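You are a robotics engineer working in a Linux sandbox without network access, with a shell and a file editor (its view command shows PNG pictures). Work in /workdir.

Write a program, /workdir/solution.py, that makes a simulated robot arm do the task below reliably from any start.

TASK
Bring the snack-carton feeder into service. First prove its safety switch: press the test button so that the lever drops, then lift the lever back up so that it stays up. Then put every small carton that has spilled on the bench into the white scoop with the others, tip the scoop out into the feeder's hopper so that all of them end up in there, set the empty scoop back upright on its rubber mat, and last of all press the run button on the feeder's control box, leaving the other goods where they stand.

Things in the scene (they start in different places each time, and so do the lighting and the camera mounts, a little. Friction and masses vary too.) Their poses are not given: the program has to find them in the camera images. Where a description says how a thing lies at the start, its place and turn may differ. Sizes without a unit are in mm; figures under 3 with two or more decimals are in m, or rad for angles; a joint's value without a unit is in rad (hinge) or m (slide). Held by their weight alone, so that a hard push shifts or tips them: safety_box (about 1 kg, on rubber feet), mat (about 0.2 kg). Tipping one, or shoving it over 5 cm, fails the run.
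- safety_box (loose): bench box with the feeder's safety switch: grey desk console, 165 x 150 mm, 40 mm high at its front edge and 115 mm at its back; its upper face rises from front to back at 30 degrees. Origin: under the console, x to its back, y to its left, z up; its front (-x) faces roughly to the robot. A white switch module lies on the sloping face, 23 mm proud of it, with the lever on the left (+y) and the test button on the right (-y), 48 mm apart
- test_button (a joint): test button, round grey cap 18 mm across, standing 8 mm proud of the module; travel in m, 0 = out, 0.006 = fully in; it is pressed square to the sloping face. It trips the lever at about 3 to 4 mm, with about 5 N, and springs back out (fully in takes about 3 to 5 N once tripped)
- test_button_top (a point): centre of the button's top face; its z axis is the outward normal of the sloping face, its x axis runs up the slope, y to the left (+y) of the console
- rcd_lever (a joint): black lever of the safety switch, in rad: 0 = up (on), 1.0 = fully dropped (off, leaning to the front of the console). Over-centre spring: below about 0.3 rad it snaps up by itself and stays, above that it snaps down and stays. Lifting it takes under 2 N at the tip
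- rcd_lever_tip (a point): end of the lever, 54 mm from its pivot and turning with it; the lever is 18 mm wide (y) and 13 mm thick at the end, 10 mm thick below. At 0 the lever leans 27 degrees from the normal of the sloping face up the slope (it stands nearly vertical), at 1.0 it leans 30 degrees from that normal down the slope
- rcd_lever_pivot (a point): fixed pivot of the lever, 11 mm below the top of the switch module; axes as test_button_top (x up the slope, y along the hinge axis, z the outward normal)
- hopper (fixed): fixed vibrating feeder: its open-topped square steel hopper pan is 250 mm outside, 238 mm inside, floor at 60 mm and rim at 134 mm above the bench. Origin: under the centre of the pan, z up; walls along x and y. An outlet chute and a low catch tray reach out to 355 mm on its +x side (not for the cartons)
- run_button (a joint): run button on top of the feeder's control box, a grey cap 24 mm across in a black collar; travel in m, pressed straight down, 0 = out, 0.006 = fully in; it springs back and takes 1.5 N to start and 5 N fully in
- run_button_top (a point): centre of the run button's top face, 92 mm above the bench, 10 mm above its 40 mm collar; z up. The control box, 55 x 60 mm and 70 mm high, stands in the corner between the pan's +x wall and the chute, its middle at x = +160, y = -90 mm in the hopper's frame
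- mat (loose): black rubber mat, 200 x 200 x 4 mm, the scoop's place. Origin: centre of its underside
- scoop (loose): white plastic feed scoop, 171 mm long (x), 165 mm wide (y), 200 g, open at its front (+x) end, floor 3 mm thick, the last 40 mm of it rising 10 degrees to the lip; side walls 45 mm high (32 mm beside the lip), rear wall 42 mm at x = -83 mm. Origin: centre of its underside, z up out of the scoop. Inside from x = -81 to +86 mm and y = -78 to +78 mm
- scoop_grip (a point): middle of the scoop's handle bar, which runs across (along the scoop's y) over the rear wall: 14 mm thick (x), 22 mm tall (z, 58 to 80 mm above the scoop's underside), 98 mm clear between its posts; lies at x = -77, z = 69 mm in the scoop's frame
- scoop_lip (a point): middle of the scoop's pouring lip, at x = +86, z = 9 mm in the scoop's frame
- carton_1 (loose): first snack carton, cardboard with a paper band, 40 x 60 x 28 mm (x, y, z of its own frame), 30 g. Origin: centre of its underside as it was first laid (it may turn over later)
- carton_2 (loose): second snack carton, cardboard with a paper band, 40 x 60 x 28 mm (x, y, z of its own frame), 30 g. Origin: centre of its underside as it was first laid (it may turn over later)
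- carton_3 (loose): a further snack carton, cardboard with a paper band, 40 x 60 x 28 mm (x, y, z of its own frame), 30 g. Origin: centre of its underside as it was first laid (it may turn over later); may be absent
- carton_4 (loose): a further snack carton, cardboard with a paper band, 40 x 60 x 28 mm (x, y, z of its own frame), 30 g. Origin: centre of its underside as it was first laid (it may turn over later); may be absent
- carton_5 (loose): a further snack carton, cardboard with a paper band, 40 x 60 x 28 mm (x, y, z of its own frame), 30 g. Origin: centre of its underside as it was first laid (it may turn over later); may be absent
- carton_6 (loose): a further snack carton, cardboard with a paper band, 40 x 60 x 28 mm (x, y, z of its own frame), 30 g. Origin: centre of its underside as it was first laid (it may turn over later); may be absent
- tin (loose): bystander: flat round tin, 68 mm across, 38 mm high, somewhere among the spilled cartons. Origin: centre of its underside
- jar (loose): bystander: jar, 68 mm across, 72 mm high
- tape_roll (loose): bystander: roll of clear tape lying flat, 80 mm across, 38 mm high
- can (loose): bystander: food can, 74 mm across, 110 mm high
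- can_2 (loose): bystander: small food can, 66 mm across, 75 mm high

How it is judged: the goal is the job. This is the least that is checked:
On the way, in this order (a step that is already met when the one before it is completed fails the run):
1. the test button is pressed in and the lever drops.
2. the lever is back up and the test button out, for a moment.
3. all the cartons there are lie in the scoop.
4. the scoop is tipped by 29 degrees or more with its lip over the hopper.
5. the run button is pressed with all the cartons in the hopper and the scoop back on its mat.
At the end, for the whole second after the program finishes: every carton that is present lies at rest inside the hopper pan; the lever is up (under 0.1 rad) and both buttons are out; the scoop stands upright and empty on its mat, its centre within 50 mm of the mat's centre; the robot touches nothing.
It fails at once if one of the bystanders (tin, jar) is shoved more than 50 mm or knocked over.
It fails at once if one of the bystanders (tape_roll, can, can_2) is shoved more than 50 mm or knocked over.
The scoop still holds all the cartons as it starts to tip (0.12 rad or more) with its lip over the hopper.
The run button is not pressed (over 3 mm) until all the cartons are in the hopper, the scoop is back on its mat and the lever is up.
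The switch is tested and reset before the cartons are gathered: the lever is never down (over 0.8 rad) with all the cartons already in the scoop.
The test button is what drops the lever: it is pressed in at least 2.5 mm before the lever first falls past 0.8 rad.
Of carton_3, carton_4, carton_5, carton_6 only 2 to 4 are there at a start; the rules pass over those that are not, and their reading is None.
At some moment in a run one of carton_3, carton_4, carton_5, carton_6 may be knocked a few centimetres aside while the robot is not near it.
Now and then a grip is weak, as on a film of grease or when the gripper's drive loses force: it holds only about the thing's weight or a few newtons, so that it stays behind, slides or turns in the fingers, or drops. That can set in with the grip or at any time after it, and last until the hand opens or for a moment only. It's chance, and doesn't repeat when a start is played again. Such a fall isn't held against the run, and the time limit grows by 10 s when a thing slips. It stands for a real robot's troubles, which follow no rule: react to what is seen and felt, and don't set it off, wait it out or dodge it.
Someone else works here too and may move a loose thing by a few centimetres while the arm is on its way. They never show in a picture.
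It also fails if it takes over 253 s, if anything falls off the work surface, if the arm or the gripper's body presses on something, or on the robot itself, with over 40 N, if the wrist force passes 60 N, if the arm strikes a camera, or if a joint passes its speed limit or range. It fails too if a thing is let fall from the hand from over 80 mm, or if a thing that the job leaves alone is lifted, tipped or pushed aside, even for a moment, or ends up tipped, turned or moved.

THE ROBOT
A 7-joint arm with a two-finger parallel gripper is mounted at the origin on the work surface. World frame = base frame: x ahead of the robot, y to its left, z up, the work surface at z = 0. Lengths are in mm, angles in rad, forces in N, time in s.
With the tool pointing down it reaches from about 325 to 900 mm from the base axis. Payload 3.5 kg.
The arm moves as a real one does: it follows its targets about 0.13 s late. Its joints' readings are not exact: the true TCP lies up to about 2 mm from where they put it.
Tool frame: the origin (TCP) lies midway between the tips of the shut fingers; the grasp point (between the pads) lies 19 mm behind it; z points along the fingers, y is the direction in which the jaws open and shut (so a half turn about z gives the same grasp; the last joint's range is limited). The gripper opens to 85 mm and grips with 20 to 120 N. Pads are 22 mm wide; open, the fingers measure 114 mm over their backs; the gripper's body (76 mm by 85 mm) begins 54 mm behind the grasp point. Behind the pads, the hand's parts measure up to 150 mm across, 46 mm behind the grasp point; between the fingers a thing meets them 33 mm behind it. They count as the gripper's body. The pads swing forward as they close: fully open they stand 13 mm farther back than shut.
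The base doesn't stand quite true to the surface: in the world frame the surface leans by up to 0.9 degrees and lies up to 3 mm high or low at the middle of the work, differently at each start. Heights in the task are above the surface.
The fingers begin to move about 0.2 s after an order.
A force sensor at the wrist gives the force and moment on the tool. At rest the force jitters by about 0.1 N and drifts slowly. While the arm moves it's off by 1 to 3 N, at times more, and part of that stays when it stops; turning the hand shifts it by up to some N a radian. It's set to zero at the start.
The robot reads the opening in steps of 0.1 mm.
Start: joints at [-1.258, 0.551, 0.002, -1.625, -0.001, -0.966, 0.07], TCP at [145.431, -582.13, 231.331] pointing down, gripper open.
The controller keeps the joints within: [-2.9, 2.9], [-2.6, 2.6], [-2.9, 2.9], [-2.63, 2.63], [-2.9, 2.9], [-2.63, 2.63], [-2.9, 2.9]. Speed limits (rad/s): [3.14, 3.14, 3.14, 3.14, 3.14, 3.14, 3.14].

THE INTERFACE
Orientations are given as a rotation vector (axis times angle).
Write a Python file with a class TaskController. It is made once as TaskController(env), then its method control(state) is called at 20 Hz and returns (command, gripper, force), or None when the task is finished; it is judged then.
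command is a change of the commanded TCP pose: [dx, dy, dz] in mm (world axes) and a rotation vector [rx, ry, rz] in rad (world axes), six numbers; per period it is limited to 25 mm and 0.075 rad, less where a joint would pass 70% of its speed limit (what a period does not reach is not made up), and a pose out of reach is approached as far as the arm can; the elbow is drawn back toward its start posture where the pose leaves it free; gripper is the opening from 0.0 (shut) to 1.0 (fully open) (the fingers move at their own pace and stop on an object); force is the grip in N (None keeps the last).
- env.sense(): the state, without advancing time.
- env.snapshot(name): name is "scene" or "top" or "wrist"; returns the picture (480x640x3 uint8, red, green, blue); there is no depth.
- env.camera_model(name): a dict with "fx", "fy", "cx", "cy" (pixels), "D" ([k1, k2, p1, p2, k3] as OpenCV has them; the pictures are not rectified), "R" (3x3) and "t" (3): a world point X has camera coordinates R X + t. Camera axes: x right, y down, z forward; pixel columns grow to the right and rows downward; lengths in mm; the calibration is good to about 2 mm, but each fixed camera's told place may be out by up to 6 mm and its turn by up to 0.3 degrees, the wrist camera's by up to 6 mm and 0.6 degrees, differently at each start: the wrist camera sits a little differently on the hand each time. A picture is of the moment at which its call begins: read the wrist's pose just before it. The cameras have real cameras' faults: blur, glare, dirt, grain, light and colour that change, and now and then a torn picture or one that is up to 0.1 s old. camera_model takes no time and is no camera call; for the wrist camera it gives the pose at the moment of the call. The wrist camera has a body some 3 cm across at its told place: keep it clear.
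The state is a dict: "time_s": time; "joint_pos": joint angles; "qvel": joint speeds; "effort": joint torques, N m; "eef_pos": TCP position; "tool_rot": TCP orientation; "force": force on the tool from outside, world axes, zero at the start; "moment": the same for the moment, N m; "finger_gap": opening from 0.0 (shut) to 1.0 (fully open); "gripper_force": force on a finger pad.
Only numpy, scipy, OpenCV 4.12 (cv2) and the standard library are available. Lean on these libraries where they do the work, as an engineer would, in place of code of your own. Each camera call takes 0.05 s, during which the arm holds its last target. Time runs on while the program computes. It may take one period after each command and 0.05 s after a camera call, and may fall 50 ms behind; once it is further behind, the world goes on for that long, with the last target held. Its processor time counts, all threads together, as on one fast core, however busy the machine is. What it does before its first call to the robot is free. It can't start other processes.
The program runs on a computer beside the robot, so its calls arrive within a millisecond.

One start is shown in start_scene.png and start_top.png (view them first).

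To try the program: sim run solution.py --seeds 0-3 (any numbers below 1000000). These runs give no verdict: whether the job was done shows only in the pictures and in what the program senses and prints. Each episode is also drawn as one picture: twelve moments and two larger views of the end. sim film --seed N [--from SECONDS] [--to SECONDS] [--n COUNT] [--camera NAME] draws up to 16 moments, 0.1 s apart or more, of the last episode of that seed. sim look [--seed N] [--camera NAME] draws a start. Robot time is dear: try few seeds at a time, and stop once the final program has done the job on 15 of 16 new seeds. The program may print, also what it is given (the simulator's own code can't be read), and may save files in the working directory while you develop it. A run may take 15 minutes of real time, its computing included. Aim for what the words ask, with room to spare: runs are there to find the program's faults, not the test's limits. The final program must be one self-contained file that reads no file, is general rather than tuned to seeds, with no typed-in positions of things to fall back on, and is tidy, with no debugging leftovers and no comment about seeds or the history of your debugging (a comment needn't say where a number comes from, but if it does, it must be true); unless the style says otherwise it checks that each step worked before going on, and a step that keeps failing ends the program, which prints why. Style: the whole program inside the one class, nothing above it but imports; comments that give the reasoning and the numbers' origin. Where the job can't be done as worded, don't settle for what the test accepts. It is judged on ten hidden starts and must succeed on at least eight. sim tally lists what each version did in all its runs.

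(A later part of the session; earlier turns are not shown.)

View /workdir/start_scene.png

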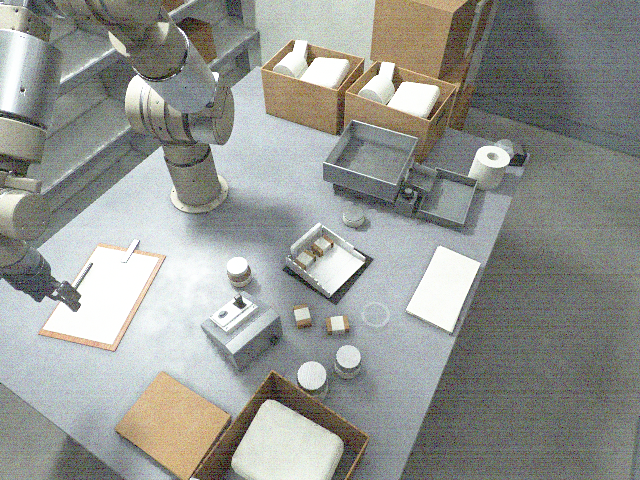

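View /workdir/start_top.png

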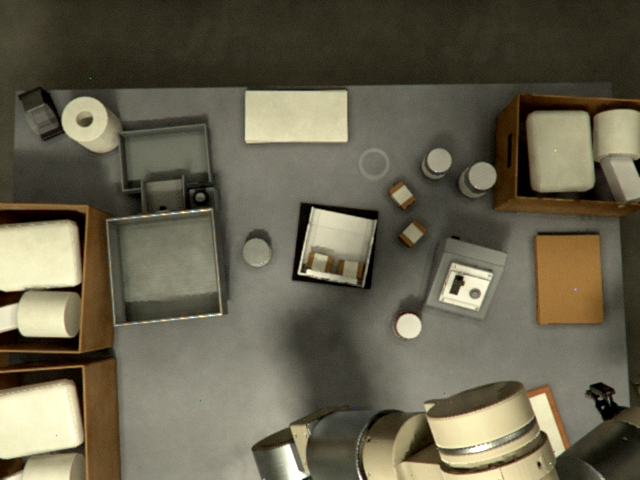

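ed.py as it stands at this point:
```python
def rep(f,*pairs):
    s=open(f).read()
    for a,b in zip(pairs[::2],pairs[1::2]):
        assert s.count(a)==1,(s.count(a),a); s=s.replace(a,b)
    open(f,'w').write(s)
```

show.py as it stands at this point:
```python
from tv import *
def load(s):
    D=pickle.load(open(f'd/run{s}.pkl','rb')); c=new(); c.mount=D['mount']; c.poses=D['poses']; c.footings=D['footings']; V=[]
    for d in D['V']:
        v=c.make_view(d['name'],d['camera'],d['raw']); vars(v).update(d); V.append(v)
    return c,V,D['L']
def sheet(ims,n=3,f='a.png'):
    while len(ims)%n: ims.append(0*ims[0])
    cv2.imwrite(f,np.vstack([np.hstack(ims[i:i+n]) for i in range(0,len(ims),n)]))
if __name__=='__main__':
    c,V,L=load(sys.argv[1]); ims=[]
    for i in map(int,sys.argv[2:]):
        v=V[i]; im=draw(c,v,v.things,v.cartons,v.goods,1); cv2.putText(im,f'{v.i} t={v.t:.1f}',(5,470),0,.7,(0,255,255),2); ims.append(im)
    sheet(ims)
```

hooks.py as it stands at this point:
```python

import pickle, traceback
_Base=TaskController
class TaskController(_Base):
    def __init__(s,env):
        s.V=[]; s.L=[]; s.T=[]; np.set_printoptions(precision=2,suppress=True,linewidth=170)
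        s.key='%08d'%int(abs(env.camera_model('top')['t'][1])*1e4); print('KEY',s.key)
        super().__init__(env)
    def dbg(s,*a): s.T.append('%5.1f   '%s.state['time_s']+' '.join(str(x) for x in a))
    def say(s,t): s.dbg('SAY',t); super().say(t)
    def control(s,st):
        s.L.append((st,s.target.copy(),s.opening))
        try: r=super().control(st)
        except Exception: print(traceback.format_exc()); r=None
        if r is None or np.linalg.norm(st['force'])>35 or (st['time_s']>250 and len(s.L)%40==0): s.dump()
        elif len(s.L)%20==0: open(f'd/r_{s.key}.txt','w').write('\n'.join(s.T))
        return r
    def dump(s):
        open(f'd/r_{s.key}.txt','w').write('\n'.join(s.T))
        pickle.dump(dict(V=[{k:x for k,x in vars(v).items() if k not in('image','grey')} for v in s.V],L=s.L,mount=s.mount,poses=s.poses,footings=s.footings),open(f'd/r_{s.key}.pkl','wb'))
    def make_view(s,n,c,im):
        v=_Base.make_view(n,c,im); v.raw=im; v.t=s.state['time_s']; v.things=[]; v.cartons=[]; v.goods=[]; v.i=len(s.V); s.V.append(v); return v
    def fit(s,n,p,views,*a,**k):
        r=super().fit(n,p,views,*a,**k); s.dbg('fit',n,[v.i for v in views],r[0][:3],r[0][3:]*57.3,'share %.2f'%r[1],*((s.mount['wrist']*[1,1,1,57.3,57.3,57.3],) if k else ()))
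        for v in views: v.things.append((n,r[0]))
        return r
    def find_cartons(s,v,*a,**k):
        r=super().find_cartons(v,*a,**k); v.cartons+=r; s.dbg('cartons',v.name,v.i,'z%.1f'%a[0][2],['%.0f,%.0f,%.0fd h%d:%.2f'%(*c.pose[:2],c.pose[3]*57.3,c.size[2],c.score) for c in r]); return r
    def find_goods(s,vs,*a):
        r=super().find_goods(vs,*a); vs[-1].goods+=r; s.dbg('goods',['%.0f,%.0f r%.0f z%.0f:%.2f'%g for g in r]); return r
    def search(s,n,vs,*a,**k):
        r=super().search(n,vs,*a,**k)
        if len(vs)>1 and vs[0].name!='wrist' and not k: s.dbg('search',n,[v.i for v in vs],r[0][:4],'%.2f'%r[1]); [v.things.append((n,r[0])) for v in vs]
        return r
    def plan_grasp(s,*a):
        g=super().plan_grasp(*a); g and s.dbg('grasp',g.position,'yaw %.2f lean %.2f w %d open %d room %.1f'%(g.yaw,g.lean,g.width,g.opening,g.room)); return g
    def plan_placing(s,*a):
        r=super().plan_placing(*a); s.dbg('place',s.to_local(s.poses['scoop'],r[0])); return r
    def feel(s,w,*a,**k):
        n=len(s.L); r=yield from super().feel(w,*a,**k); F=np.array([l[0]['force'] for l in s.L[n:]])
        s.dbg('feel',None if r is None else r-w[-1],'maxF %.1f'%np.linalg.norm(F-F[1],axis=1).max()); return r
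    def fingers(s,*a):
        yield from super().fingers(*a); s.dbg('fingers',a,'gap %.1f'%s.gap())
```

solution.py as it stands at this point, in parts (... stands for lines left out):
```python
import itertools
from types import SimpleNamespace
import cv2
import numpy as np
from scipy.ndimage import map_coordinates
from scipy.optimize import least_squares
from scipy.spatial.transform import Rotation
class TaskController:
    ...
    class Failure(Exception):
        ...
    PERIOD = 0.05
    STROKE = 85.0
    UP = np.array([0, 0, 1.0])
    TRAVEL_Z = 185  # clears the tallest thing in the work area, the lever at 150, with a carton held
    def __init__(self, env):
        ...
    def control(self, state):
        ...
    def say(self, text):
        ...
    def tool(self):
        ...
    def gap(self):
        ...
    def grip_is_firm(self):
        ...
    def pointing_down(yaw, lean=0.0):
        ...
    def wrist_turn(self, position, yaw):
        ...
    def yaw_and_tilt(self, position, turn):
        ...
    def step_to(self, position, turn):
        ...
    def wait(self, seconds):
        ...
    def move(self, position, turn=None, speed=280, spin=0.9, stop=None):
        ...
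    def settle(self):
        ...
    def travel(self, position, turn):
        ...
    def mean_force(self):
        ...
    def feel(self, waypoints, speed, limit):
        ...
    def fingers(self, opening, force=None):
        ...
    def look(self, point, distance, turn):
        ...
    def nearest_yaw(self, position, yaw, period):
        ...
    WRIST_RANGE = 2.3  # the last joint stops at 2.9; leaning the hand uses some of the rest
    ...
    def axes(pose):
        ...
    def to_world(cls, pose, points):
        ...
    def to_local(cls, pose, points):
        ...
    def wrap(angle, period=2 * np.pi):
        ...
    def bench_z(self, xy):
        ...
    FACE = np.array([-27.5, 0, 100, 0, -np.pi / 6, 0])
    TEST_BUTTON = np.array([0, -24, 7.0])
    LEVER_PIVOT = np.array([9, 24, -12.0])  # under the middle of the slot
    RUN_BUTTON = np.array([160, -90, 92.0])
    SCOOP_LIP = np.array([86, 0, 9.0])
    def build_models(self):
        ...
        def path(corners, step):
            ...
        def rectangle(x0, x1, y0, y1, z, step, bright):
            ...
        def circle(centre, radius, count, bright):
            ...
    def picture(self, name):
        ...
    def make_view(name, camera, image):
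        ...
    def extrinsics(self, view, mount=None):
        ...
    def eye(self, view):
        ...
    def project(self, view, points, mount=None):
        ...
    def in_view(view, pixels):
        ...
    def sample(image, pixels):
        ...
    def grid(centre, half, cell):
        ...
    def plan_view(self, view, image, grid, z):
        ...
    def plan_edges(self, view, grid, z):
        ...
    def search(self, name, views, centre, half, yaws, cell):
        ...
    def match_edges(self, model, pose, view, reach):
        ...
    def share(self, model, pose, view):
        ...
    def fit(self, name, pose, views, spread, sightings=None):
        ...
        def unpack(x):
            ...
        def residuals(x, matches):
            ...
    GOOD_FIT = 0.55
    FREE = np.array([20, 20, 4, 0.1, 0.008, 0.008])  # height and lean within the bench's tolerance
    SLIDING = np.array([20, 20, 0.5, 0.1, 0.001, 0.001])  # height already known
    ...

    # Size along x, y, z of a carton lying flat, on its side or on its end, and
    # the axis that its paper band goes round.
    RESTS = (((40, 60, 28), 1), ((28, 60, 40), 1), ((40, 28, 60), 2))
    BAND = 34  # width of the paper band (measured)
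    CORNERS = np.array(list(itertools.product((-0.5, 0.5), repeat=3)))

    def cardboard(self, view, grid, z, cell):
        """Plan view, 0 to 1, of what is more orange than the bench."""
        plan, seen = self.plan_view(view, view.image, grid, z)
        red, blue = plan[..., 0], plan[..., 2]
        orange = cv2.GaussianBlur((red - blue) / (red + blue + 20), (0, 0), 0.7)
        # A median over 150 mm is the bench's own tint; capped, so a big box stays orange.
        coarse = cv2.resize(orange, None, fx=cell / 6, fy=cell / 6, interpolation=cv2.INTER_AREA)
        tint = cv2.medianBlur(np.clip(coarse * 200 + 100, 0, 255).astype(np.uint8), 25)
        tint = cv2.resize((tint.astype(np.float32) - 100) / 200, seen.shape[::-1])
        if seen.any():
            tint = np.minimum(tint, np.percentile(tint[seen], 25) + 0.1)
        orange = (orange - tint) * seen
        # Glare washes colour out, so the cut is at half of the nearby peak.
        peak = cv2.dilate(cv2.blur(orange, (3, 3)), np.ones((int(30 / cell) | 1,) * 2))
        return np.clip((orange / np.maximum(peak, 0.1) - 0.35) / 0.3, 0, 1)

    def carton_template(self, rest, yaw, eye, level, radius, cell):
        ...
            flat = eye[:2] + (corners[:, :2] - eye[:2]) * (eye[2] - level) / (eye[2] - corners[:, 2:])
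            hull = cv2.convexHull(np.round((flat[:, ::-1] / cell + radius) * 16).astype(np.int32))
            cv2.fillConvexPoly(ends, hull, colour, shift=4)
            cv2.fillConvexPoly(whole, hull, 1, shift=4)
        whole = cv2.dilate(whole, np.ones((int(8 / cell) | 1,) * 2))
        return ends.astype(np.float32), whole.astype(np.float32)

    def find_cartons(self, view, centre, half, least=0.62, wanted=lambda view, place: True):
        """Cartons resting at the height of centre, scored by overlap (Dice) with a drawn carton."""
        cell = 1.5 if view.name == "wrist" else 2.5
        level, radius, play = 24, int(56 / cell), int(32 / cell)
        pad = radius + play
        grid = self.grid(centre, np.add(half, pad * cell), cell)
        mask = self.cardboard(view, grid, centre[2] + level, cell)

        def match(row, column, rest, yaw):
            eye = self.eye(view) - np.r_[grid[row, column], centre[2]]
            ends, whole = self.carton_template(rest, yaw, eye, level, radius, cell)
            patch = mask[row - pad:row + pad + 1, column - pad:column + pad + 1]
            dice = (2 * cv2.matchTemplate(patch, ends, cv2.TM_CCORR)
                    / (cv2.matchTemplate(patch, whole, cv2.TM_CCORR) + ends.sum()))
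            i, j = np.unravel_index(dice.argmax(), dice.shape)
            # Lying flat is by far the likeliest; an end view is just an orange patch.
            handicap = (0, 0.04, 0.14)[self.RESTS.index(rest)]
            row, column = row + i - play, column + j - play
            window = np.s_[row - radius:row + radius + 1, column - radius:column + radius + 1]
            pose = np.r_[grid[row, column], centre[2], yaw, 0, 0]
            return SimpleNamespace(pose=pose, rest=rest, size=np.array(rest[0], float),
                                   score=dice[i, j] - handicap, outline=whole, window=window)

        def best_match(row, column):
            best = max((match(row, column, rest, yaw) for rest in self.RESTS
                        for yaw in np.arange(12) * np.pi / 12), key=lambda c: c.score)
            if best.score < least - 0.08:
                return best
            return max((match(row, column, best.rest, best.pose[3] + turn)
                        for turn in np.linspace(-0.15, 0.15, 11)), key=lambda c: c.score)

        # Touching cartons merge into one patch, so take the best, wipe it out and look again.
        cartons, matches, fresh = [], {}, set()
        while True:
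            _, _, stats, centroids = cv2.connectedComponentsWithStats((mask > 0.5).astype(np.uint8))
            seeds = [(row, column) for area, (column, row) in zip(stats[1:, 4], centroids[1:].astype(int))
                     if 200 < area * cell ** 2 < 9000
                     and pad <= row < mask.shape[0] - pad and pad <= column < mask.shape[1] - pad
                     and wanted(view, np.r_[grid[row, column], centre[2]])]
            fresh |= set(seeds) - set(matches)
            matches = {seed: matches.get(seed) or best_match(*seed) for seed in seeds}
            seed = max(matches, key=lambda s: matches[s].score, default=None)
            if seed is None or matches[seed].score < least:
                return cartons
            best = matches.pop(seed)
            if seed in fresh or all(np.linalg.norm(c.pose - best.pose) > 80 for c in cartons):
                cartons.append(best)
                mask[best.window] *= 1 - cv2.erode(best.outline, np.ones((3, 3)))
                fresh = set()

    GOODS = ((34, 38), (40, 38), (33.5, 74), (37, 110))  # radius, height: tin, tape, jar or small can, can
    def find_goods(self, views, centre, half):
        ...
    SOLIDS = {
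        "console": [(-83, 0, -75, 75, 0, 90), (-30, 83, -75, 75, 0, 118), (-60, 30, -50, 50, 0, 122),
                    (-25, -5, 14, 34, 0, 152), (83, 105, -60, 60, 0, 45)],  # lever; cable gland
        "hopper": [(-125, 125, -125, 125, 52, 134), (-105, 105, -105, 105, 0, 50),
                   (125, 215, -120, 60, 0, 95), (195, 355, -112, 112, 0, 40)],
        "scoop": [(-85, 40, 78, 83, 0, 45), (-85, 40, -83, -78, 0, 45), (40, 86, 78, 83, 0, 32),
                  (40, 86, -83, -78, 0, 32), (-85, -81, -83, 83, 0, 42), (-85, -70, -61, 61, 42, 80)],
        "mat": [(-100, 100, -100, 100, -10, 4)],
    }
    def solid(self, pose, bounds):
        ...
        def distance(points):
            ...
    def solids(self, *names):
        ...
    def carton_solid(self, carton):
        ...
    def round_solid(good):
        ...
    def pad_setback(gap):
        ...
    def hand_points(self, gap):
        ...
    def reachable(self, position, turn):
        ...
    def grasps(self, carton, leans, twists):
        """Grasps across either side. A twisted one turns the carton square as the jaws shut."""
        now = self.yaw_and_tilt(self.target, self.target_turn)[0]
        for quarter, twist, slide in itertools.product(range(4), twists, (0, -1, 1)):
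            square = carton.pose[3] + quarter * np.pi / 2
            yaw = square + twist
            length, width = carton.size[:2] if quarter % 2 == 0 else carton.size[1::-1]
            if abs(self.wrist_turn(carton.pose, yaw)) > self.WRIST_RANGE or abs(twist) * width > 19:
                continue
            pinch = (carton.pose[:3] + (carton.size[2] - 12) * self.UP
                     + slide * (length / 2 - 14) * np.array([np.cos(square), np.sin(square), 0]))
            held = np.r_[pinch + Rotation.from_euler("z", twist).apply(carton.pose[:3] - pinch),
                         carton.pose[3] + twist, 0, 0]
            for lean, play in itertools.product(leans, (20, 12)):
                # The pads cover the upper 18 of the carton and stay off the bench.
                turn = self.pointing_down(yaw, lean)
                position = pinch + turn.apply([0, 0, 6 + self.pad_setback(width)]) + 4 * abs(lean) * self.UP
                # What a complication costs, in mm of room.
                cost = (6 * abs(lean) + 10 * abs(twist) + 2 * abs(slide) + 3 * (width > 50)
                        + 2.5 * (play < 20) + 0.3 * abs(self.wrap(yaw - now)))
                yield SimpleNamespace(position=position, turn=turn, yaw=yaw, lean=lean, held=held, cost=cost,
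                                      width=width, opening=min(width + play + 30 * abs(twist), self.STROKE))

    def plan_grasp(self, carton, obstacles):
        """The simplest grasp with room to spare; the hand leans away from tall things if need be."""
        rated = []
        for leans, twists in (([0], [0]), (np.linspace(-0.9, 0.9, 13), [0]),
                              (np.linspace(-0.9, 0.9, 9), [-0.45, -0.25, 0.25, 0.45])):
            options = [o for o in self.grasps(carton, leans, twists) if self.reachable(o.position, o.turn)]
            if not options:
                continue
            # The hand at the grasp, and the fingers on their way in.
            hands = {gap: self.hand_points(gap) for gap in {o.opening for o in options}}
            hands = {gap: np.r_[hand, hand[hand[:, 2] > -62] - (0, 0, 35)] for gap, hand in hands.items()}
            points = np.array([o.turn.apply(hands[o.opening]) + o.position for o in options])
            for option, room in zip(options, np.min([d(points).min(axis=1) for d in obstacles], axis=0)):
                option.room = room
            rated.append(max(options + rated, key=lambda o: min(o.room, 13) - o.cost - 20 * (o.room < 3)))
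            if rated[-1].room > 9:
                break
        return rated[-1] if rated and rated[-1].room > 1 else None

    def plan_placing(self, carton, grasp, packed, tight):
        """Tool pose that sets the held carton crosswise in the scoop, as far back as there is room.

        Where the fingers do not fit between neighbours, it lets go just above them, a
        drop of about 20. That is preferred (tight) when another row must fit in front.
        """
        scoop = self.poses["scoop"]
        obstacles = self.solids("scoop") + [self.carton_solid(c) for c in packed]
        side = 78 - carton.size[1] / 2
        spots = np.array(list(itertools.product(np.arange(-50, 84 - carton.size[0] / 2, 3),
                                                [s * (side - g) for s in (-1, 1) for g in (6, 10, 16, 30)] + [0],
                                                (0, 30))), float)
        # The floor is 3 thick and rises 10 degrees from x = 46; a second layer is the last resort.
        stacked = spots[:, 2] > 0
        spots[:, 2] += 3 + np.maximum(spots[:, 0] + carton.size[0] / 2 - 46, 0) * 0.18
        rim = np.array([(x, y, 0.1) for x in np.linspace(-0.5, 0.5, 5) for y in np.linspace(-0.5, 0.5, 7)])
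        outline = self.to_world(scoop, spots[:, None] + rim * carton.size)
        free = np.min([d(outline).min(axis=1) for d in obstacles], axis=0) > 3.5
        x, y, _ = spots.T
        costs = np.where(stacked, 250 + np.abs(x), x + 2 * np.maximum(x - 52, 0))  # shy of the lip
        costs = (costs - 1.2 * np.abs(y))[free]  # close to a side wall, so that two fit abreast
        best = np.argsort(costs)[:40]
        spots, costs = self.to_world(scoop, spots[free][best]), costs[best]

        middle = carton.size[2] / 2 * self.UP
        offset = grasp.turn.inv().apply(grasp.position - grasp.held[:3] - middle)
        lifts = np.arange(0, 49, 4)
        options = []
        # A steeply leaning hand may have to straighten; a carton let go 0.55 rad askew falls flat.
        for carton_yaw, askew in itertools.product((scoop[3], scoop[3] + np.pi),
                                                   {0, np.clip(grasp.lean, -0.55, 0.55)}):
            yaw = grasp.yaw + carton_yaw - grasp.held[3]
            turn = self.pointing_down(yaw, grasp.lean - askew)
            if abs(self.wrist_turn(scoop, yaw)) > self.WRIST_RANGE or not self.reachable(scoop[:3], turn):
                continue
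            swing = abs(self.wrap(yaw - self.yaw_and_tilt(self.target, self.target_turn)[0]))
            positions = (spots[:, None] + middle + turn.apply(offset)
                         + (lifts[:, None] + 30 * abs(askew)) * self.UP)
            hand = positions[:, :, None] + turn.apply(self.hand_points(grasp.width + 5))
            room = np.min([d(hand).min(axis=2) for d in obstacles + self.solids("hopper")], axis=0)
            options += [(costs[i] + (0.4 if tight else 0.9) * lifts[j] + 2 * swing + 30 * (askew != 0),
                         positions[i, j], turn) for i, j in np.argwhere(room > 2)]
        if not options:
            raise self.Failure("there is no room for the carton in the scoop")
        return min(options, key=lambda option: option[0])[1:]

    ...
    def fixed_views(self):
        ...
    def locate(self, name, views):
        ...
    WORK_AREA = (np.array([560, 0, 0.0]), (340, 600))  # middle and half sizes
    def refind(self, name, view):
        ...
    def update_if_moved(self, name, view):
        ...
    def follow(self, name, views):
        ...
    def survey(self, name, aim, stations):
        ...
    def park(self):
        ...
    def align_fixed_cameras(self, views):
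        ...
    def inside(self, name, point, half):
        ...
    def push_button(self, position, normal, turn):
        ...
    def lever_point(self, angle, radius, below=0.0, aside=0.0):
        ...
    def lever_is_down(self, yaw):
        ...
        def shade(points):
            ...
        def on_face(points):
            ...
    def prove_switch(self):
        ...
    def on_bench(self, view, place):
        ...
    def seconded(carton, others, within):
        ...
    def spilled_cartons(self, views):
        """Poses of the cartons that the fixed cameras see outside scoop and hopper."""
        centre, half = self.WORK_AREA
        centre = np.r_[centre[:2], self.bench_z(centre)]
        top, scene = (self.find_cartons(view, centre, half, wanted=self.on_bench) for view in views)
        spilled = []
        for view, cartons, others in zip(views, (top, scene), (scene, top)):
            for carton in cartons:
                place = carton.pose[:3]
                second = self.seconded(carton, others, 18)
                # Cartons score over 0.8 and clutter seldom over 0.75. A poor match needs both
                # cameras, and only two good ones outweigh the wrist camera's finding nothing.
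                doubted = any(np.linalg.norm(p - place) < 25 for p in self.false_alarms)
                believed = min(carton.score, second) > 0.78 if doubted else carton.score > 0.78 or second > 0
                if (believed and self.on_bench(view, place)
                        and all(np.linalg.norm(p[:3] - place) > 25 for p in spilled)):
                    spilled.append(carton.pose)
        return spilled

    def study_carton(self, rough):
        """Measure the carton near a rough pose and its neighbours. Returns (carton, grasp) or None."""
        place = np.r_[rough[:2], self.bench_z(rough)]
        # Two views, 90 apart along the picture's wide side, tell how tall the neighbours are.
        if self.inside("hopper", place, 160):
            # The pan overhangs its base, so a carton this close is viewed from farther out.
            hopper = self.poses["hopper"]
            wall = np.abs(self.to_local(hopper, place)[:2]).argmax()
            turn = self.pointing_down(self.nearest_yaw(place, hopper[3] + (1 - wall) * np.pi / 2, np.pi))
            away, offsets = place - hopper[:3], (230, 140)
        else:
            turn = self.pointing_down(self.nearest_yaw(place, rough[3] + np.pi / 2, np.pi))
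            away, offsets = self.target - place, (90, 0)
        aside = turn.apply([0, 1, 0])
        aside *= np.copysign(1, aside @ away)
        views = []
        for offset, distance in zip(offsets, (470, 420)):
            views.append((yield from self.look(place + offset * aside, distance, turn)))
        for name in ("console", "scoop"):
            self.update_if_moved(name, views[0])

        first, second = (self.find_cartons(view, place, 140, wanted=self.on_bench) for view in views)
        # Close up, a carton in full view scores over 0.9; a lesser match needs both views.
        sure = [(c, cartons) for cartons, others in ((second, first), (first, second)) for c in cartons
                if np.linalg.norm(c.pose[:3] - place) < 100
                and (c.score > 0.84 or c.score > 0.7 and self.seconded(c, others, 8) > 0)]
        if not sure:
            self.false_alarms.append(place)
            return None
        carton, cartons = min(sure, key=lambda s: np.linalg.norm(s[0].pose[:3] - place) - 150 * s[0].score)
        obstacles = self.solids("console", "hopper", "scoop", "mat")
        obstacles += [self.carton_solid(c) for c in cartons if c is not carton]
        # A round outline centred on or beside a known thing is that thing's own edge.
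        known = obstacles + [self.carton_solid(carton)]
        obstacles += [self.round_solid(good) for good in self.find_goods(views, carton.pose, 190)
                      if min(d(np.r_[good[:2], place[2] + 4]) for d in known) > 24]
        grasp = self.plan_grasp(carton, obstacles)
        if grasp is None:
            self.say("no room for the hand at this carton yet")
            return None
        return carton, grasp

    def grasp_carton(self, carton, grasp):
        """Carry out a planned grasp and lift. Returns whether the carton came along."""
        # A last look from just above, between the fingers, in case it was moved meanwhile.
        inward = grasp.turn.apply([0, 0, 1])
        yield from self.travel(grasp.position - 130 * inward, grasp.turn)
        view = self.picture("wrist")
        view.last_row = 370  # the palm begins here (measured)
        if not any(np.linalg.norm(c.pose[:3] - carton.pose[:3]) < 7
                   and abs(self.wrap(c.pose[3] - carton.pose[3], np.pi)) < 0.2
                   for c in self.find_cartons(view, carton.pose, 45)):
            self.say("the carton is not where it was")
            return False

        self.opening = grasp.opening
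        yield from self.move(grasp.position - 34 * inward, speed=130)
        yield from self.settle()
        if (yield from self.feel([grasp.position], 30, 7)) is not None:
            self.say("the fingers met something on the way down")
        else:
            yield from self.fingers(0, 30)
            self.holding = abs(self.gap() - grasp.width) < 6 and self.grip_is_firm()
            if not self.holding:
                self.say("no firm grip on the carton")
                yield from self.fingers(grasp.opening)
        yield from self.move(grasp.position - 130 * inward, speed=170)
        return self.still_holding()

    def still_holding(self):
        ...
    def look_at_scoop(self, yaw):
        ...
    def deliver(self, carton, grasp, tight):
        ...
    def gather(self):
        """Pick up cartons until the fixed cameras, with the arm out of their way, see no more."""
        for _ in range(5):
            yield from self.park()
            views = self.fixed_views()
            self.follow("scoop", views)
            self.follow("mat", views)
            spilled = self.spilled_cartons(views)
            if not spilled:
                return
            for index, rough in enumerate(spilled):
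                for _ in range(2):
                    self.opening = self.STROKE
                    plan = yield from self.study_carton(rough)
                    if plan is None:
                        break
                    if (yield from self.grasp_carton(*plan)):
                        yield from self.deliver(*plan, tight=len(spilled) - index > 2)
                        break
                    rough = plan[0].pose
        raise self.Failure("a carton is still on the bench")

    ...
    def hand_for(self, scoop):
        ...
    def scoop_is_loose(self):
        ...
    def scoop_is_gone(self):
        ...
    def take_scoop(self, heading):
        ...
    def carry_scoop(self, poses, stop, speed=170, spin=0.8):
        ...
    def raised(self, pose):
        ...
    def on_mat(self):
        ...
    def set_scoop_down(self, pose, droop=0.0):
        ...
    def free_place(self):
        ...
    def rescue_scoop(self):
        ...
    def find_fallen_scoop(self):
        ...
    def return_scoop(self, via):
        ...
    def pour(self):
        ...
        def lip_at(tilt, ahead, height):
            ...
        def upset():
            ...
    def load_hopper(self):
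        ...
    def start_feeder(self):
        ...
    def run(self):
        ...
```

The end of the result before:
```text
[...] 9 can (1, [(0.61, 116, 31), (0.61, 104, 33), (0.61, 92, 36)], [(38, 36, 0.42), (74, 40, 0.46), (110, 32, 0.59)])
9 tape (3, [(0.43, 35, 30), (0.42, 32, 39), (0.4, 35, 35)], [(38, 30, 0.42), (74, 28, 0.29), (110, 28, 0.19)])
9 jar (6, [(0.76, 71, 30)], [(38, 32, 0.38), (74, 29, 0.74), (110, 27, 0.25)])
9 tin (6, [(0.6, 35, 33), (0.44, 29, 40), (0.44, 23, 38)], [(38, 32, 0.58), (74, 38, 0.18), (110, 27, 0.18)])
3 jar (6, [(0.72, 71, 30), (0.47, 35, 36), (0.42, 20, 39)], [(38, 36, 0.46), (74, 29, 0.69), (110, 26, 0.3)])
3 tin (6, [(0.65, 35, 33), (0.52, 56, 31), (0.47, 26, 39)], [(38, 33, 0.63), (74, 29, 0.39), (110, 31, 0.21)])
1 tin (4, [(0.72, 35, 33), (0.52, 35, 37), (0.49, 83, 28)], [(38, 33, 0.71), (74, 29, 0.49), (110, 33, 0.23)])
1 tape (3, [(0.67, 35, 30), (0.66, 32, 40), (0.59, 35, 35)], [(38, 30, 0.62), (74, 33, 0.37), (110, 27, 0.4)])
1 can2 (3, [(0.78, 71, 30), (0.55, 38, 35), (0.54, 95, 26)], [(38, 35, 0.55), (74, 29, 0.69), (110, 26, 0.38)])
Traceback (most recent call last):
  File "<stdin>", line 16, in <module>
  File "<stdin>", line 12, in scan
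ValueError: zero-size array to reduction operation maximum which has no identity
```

```bash
cd /workdir; python3 - <<'E'
from ed import rep
s=open('src/3vision.py').read()
s=s[:s.index("    GOODS =")]+'''    # Radius and height of the visible top edge (measured), then of the whole thing:
    # tin, tape roll, jar or small can, can.
    GOODS = ((33, 36, 34, 38), (39.5, 35, 40, 38), (30, 72, 34, 75), (33.5, 107, 37, 110))

    def find_goods(self, views, centre, reach):
        """Round things near a point, best first, as (x, y, radius, top z, score)."""
        cell, found = 2.0, []
        grid = self.grid(centre, reach + 45, cell)
        near = np.linalg.norm(grid - centre[:2], axis=2) < reach
        offsets = self.grid((0, 0), 45, cell)
        distance = np.linalg.norm(offsets, axis=2)
        bearing = np.arctan2(offsets[..., 1], offsets[..., 0])
        for edge_radius, edge_height, radius, height in self.GOODS:
            # Doubled angles: an edge across the radius counts whichever side is brighter.
            cosine = sine = seen = 0
            for view in views:
                along_x, along_y = self.plan_edges(view, grid, centre[2] + edge_height)
                strength = np.hypot(along_x, along_y)
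                cosine = cosine + (along_x ** 2 - along_y ** 2) / (strength + 1e-6)
                sine = sine + 2 * along_x * along_y / (strength + 1e-6)
                seen = seen + np.float32(strength > 0)
            # Straight edges fill at most two of four directions, so the other two make the score.
            sectors = []
            for sector in range(4):
                arcs = np.exp(-((distance - edge_radius) / 1.5) ** 2) * (bearing // (np.pi / 4) % 4 == sector)
                arcs /= arcs.sum()
                sectors.append((cv2.filter2D(cosine, -1, arcs * np.cos(2 * bearing))
                                + cv2.filter2D(sine, -1, arcs * np.sin(2 * bearing)))
                               / np.maximum(cv2.filter2D(seen, -1, arcs), 0.6 * len(views)))
            score = np.sort(sectors, axis=0)[:2].mean(axis=0)
            peaks = near & (score == cv2.dilate(score, np.ones((25, 25)))) & (score > 0.2)
            found += [(*xy, radius, centre[2] + height, s) for xy, s in zip(grid[peaks], score[peaks])]
        goods = []
        for good in sorted(found, key=lambda g: -g[4]):
            # Of overlapping readings keep the best, and any that is nearly as good.
            if all(np.hypot(good[0] - g[0], good[1] - g[1]) > 62 or good[4] > 0.9 * g[4] for g in goods):
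                goods.append(good)
        return goods

'''
open('src/3vision.py','w').write(s)
rep('src/3vision.py','''        if seen.any():
            tint = np.minimum(tint, np.percentile(tint[seen], 25) + 0.1)
        orange = (orange - tint) * seen
        # Glare washes colour out, so the cut is at half of the nearby peak.
''','''        orange = (orange - np.minimum(tint, np.percentile(tint[seen], 25) + 0.1)) * seen
        # Glare washes the contrast from 0.3 down to 0.04, so the cut is at half of the
        # nearby peak, as long as that stands well out of the picture's noise.
        faintest = np.clip(10 * np.median(np.abs(orange[seen])), 0.035, 0.1)
''',"np.maximum(peak, 0.1)","np.maximum(peak, faintest)",'''        red, blue =''','''        if not seen.any():
            return np.zeros(seen.shape, np.float32)
        red, blue =''')
rep('src/4plan.py','''        for leans, twists in (([0], [0]), (np.linspace(-0.9, 0.9, 13), [0]),
                              (np.linspace(-0.9, 0.9, 9), [-0.45, -0.25, 0.25, 0.45])):''','''        for leans, twists, enough in (([0], [0], 9), (np.linspace(-0.9, 0.9, 13), [0], 4),
                                      (np.linspace(-0.9, 0.9, 9), [-0.45, -0.25, 0.25, 0.45], 1)):''','''room > 9:
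                break
        return rated[-1] if rated and rated[-1].room > 1 else None''','''room > enough:
                return rated[-1]
        return None''',"A twisted one turns the carton square as the jaws shut.","In a twisted one the jaws are not square to the carton.",
'''            held = np.r_[pinch + Rotation.from_euler("z", twist).apply(carton.pose[:3] - pinch),
                         carton.pose[3] + twist, 0, 0]
''','''            # The jaws may turn it square or hold it as it lies; halfway is the best guess.
            held = np.r_[pinch + Rotation.from_euler("z", twist / 2).apply(carton.pose[:3] - pinch),
                         carton.pose[3] + twist / 2, 0, 0]
''',"self.hand_points(grasp.width + 5)","self.hand_points(self.gap() + 6)")
rep('src/5task.py',"abs(self.gap() - grasp.width) < 6 and","grasp.width - 6 < self.gap() < grasp.opening - 5 and",
'''and only two good ones outweigh''','''and only a very good one outweighs''',"min(carton.score, second) > 0.78 if doubted else carton.score > 0.78 or second > 0","carton.score > 0.83 if doubted else carton.score > 0.78 or second > 0",
'''        views = []
        for offset, distance in zip(offsets, (470, 420)):
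            views.append((yield from self.look(place + offset * aside, distance, turn)))
''','''        # After a miss here, stand elsewhere, which moves glare and dirt off the carton.
        misses = sum(np.linalg.norm(p - place) < 25 for p in self.false_alarms)
        stand = place + turn.apply([(0, -70, 70)[misses % 3], 0, 0])
        views = []
        for offset, distance in zip(offsets, (470, 420)):
            views.append((yield from self.look(stand + offset * aside, distance, turn)))
''','''            for index, rough in enumerate(spilled):
                for _ in range(2):''','''            for index, rough in enumerate(spilled):
                for _ in range(2):''',"rough[3] + np.pi / 2, np.pi))","rough[3] + np.pi / 2, np.pi / 2))",
'''        spilled = []
        for view, cartons, others in zip(views, (top, scene), (scene, top)):
            for carton in cartons:
''','''        spilled = []
        for view, cartons, others in zip(views, (top, scene), (scene, top)):
            for carton in cartons:
''')
E
cat src/*.py > solution.py; python3 - <<'E'
from show import *
ims=[]
for s in (1,3,6,9):
    c,V,L=load(s)
    for v in V:
        if v.goods or (s,v.i)==(9,25):
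            p=np.r_[c.eye(v)[:2],0];p[2]=c.bench_z(p)
            K=c.find_cartons(v,p,200,wanted=c.on_bench); K0=c.find_cartons(V[v.i-1],p,200,wanted=c.on_bench)
            print(s,v.i,[['%.0f,%.0f,%.0fd h%d:%.2f'%(*k.pose[:2],k.pose[3]*57.3,k.size[2],k.score) for k in r] for r in (K0,K)])
            ims.append(draw(c,v,(),K,c.find_goods([V[v.i-1],v],p,190),1)[:300])
sheet(ims)
E
```

View /workdir/a.png

```text
1 16 [['654,-125,83d h28:0.94', '560,-202,15d h28:0.92'], ['654,-125,83d h28:0.95', '561,-202,13d h28:0.94']]
1 19 [['561,-202,13d h28:0.94', '653,-124,83d h28:0.94'], ['561,-203,13d h28:0.96', '653,-125,83d h28:0.92']]
1 23 [['388,161,82d h28:0.92'], ['388,161,82d h28:0.93']]
1 30 [['653,-125,83d h28:0.94', '669,-11,-5d h28:0.62'], ['653,-125,83d h28:0.95']]
3 17 [['377,-223,3d h28:0.92', '578,-248,7d h28:0.91', '318,-266,0d h60:0.72'], ['377,-223,3d h28:0.94', '578,-248,7d h28:0.91', '294,-260,0d h60:0.71']]
3 20 [['577,-248,7d h28:0.92', '376,-221,3d h28:0.92', '540,-87,153d h28:0.90', '291,-263,0d h60:0.72', '367,-360,152d h60:0.65', '283,-264,2d h40:0.64'], ['376,-221,3d h28:0.95', '577,-249,8d h28:0.91', '294,-264,0d h60:0.72', '370,-399,3d h28:0.71', '289,-269,0d h28:0.64']]
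3 24 [['423,87,103d h28:0.93'], ['423,87,103d h28:0.95']]
3 27 [['421,90,103d h28:0.93'], ['421,89,103d h28:0.95']]
3 31 [['576,-246,9d h28:0.92'], ['576,-246,7d h28:0.93']]
6 17 [['497,-266,118d h28:0.93', '657,-119,80d h28:0.92', '606,-260,98d h28:0.91', '462,-165,150d h28:0.89', '678,-365,18d h28:0.69'], ['606,-260,100d h28:0.93', '659,-119,80d h28:0.89', '462,-165,150d h28:0.88', '497,-266,122d h28:0.87']]
6 21 [['655,-120,80d h28:0.93', '463,-167,152d h28:0.93', '496,-266,120d h28:0.92'], ['463,-167,150d h28:0.95', '497,-267,120d h28:0.92', '656,-120,80d h28:0.92']]
6 25 [['497,-267,117d h28:0.92', '692,-364,37d h28:0.67'], ['497,-267,120d h28:0.95', '681,-361,45d h28:0.68']]
6 29 [['657,-120,80d h28:0.90'], ['657,-120,78d h28:0.92', '838,-58,96d h28:0.68']]
9 17 [['668,-222,7d h28:0.91'], ['668,-220,7d h28:0.94']]
9 21 [['423,-179,2d h28:0.91'], ['423,-179,2d h28:0.94']]
9 25 [[], []]
```

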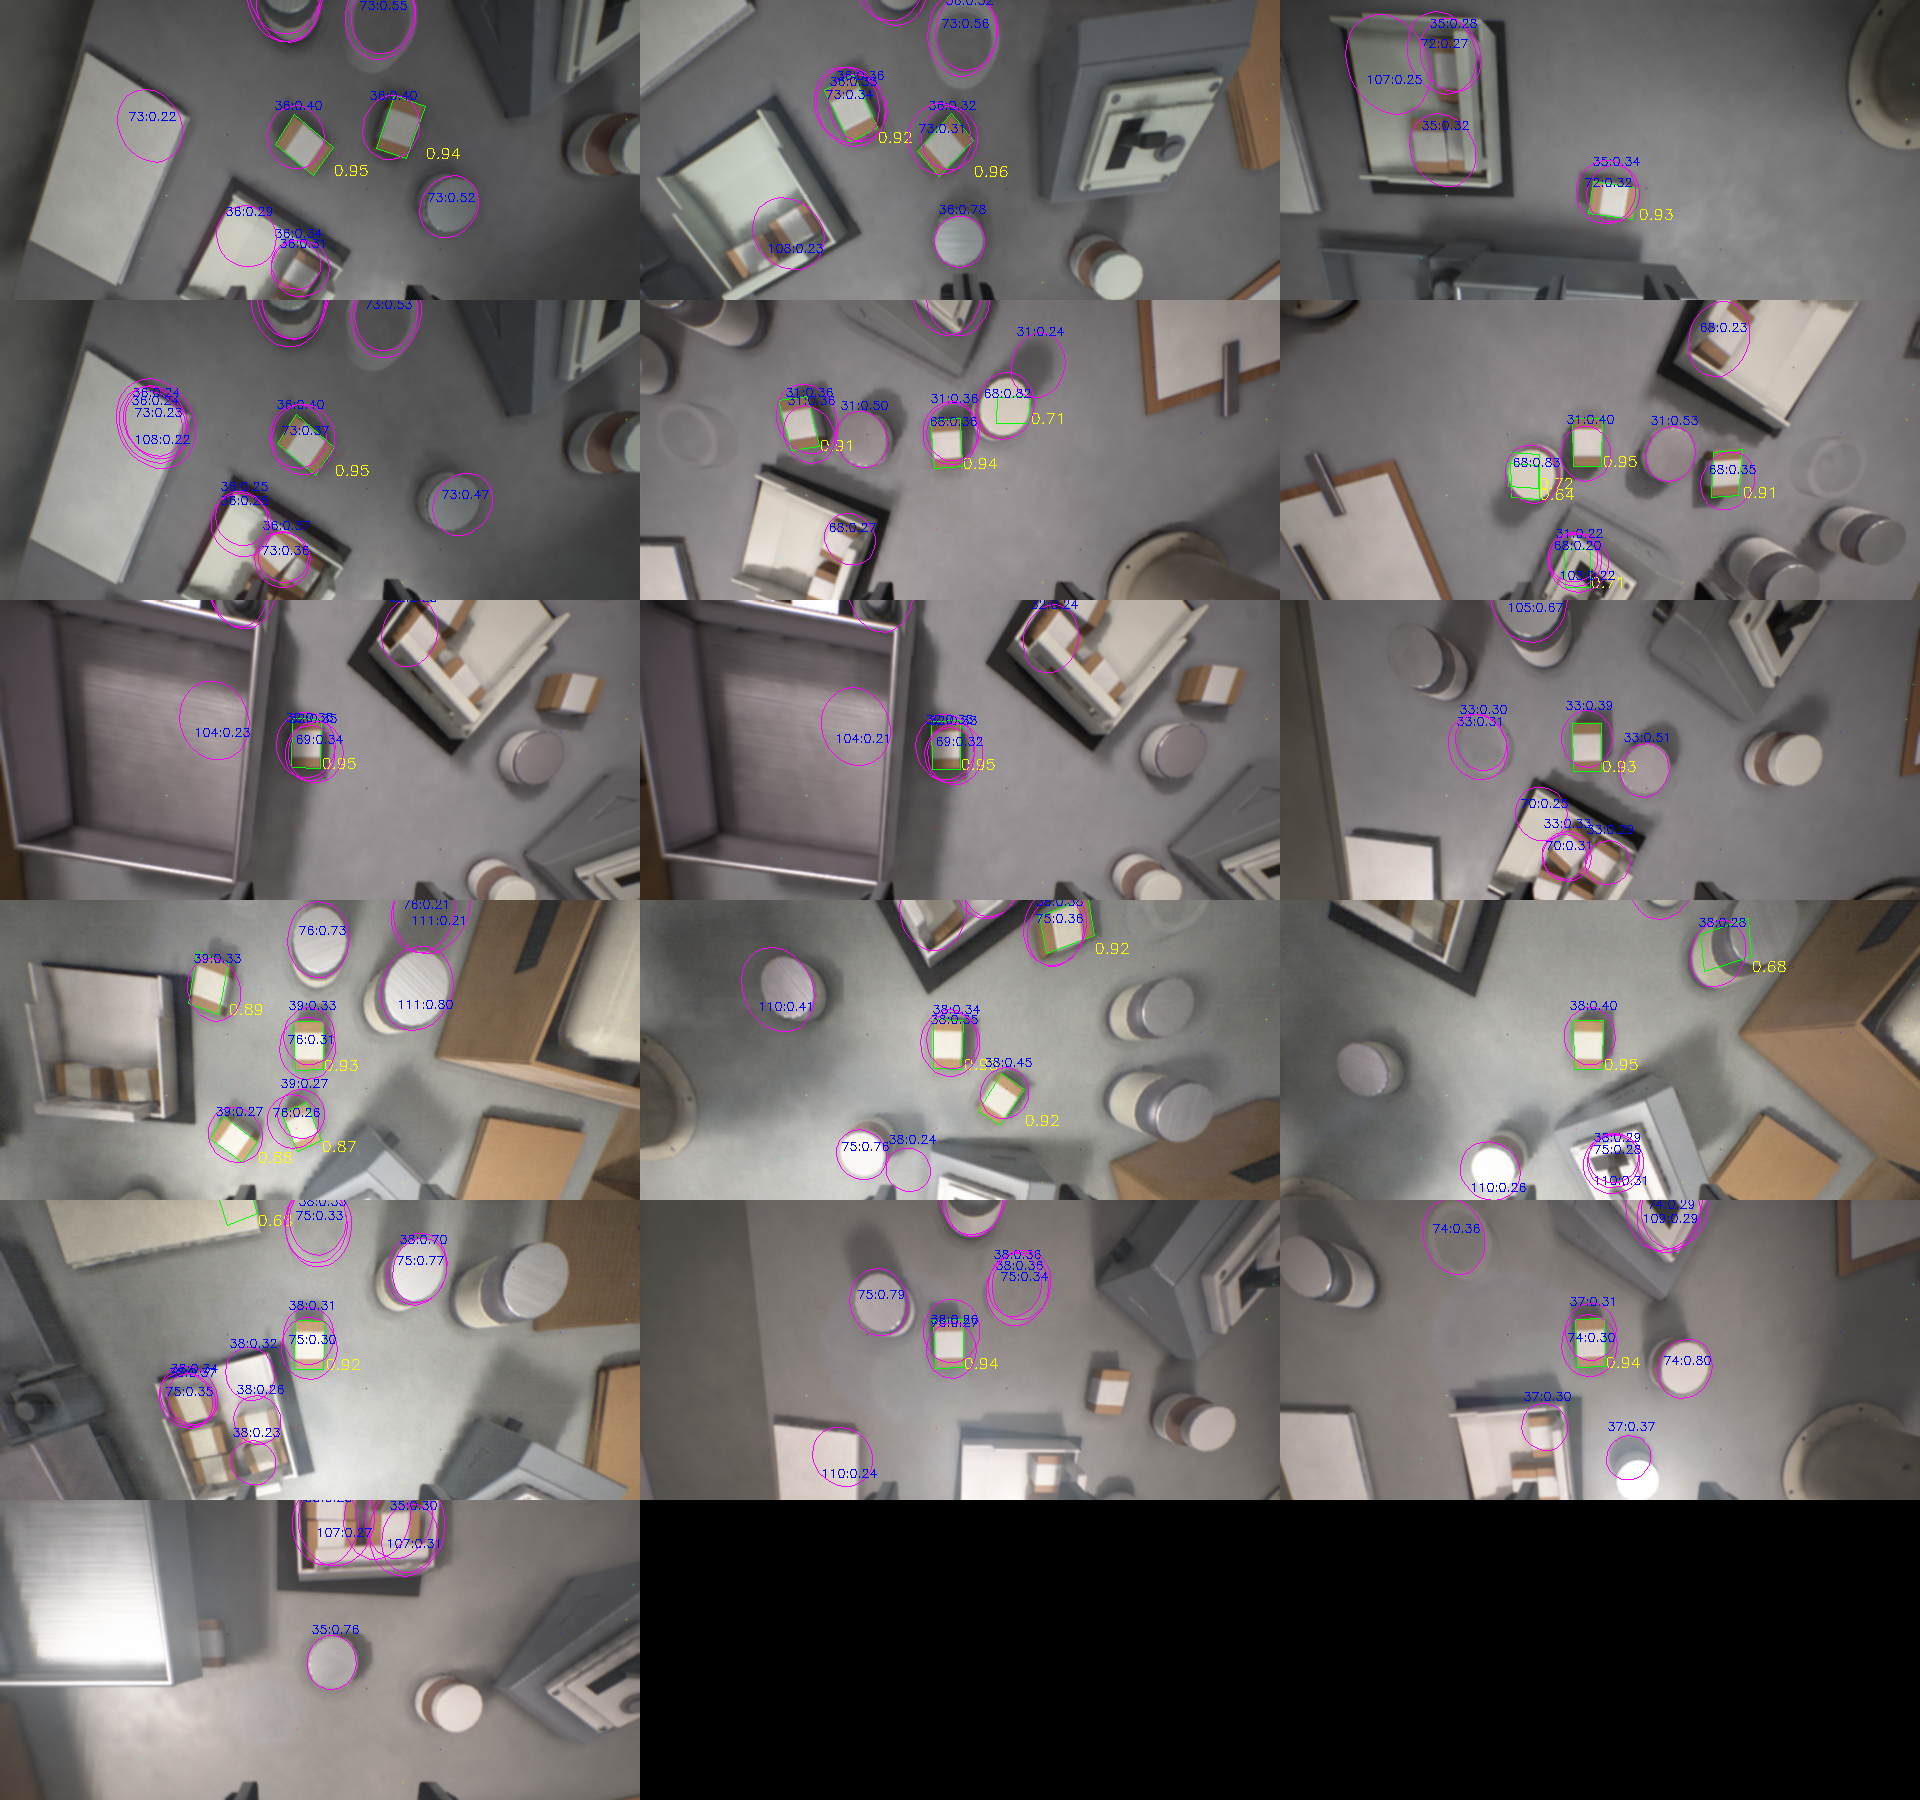

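```bash
cd /workdir; python3 - <<'E'
from ed import rep
rep('src/3vision.py','''        # Glare washes the contrast from 0.3 down to 0.04, so the cut is at half of the
        # nearby peak, as long as that stands well out of the picture's noise.
        faintest = np.clip(10 * np.median(np.abs(orange[seen])), 0.035, 0.1)
''','''        # Glare washes the contrast from 0.3 down to 0.04, so the cut is at half of the nearby peak.
''',"def cardboard(self, view, grid, z, cell):","def cardboard(self, view, grid, z, cell, faintest):",
"least=0.62, wanted=lambda view, place: True):","least=0.62, wanted=lambda view, place: True, faintest=0.1):","centre[2] + level, cell)","centre[2] + level, cell, faintest)","(score > 0.2)","(score > 0.25)",
'''        def match(row''','''        # A carton on its end is just an orange patch, which in faint colour could be anything.
        rests = self.RESTS if faintest >= 0.1 else self.RESTS[:2]

        def match(row''',"for rest in self.RESTS\n","for rest in rests\n","# Lying flat is by far the likeliest; an end view is just an orange patch.","# Lying flat is by far the likeliest.")
rep('src/5task.py','''        first, second = (self.find_cartons(view, place, 140, wanted=self.on_bench) for view in views)
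        # Close up, a carton in full view scores over 0.9; a lesser match needs both views.
        sure = [(c, cartons) for cartons, others in ((second, first), (first, second)) for c in cartons
                if np.linalg.norm(c.pose[:3] - place) < 100
                and (c.score > 0.84 or c.score > 0.7 and self.seconded(c, others, 8) > 0)]
''','''        sure = []
        for faintest in (0.1, 0.03):
            first, second = (self.find_cartons(view, place, 140, 0.7, self.on_bench, faintest) for view in views)
            # Close up, a carton in full view scores over 0.9; a lesser match needs both views.
            sure += [(c, cartons) for cartons, others in ((second, first), (first, second)) for c in cartons
                     if np.linalg.norm(c.pose[:3] - place) < 100 and not self.inside("scoop", c.pose, 84)
                     and (c.score > 0.84 or c.score > 0.75 and self.seconded(c, others, 8) > 0)]
            if any(c.score > 0.88 and np.linalg.norm(c.pose[:3] - place) < 20 for c, _ in sure):
                break
''',"for c in cartons if c is not carton]","for c in cartons if c is not carton and c.score > 0.76]",
'''                   for c in self.find_cartons(view, carton.pose, 45)):''','''                   for faintest in (0.1, 0.03)
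                   for c in self.find_cartons(view, carton.pose, 45, faintest=faintest)):''',"carton.pose[:3]) < 7","carton.pose[:3]) < 8")
E
cat src/*.py > solution.py; python3 - <<'E'
from show import *
c,V,L=load(9)
for i in (24,25): print(['%.0f,%.0f,%.0fd h%d:%.2f'%(*k.pose[:2],k.pose[3]*57.3,k.size[2],k.score) for k in c.find_cartons(V[i],np.array([365,185,-4.]),140,.5,c.on_bench,.03)])
E
```

```text
['504,77,0d h28:0.70', '364,179,95d h40:0.58']
['504,74,2d h28:0.71', '362,185,95d h40:0.61']
```

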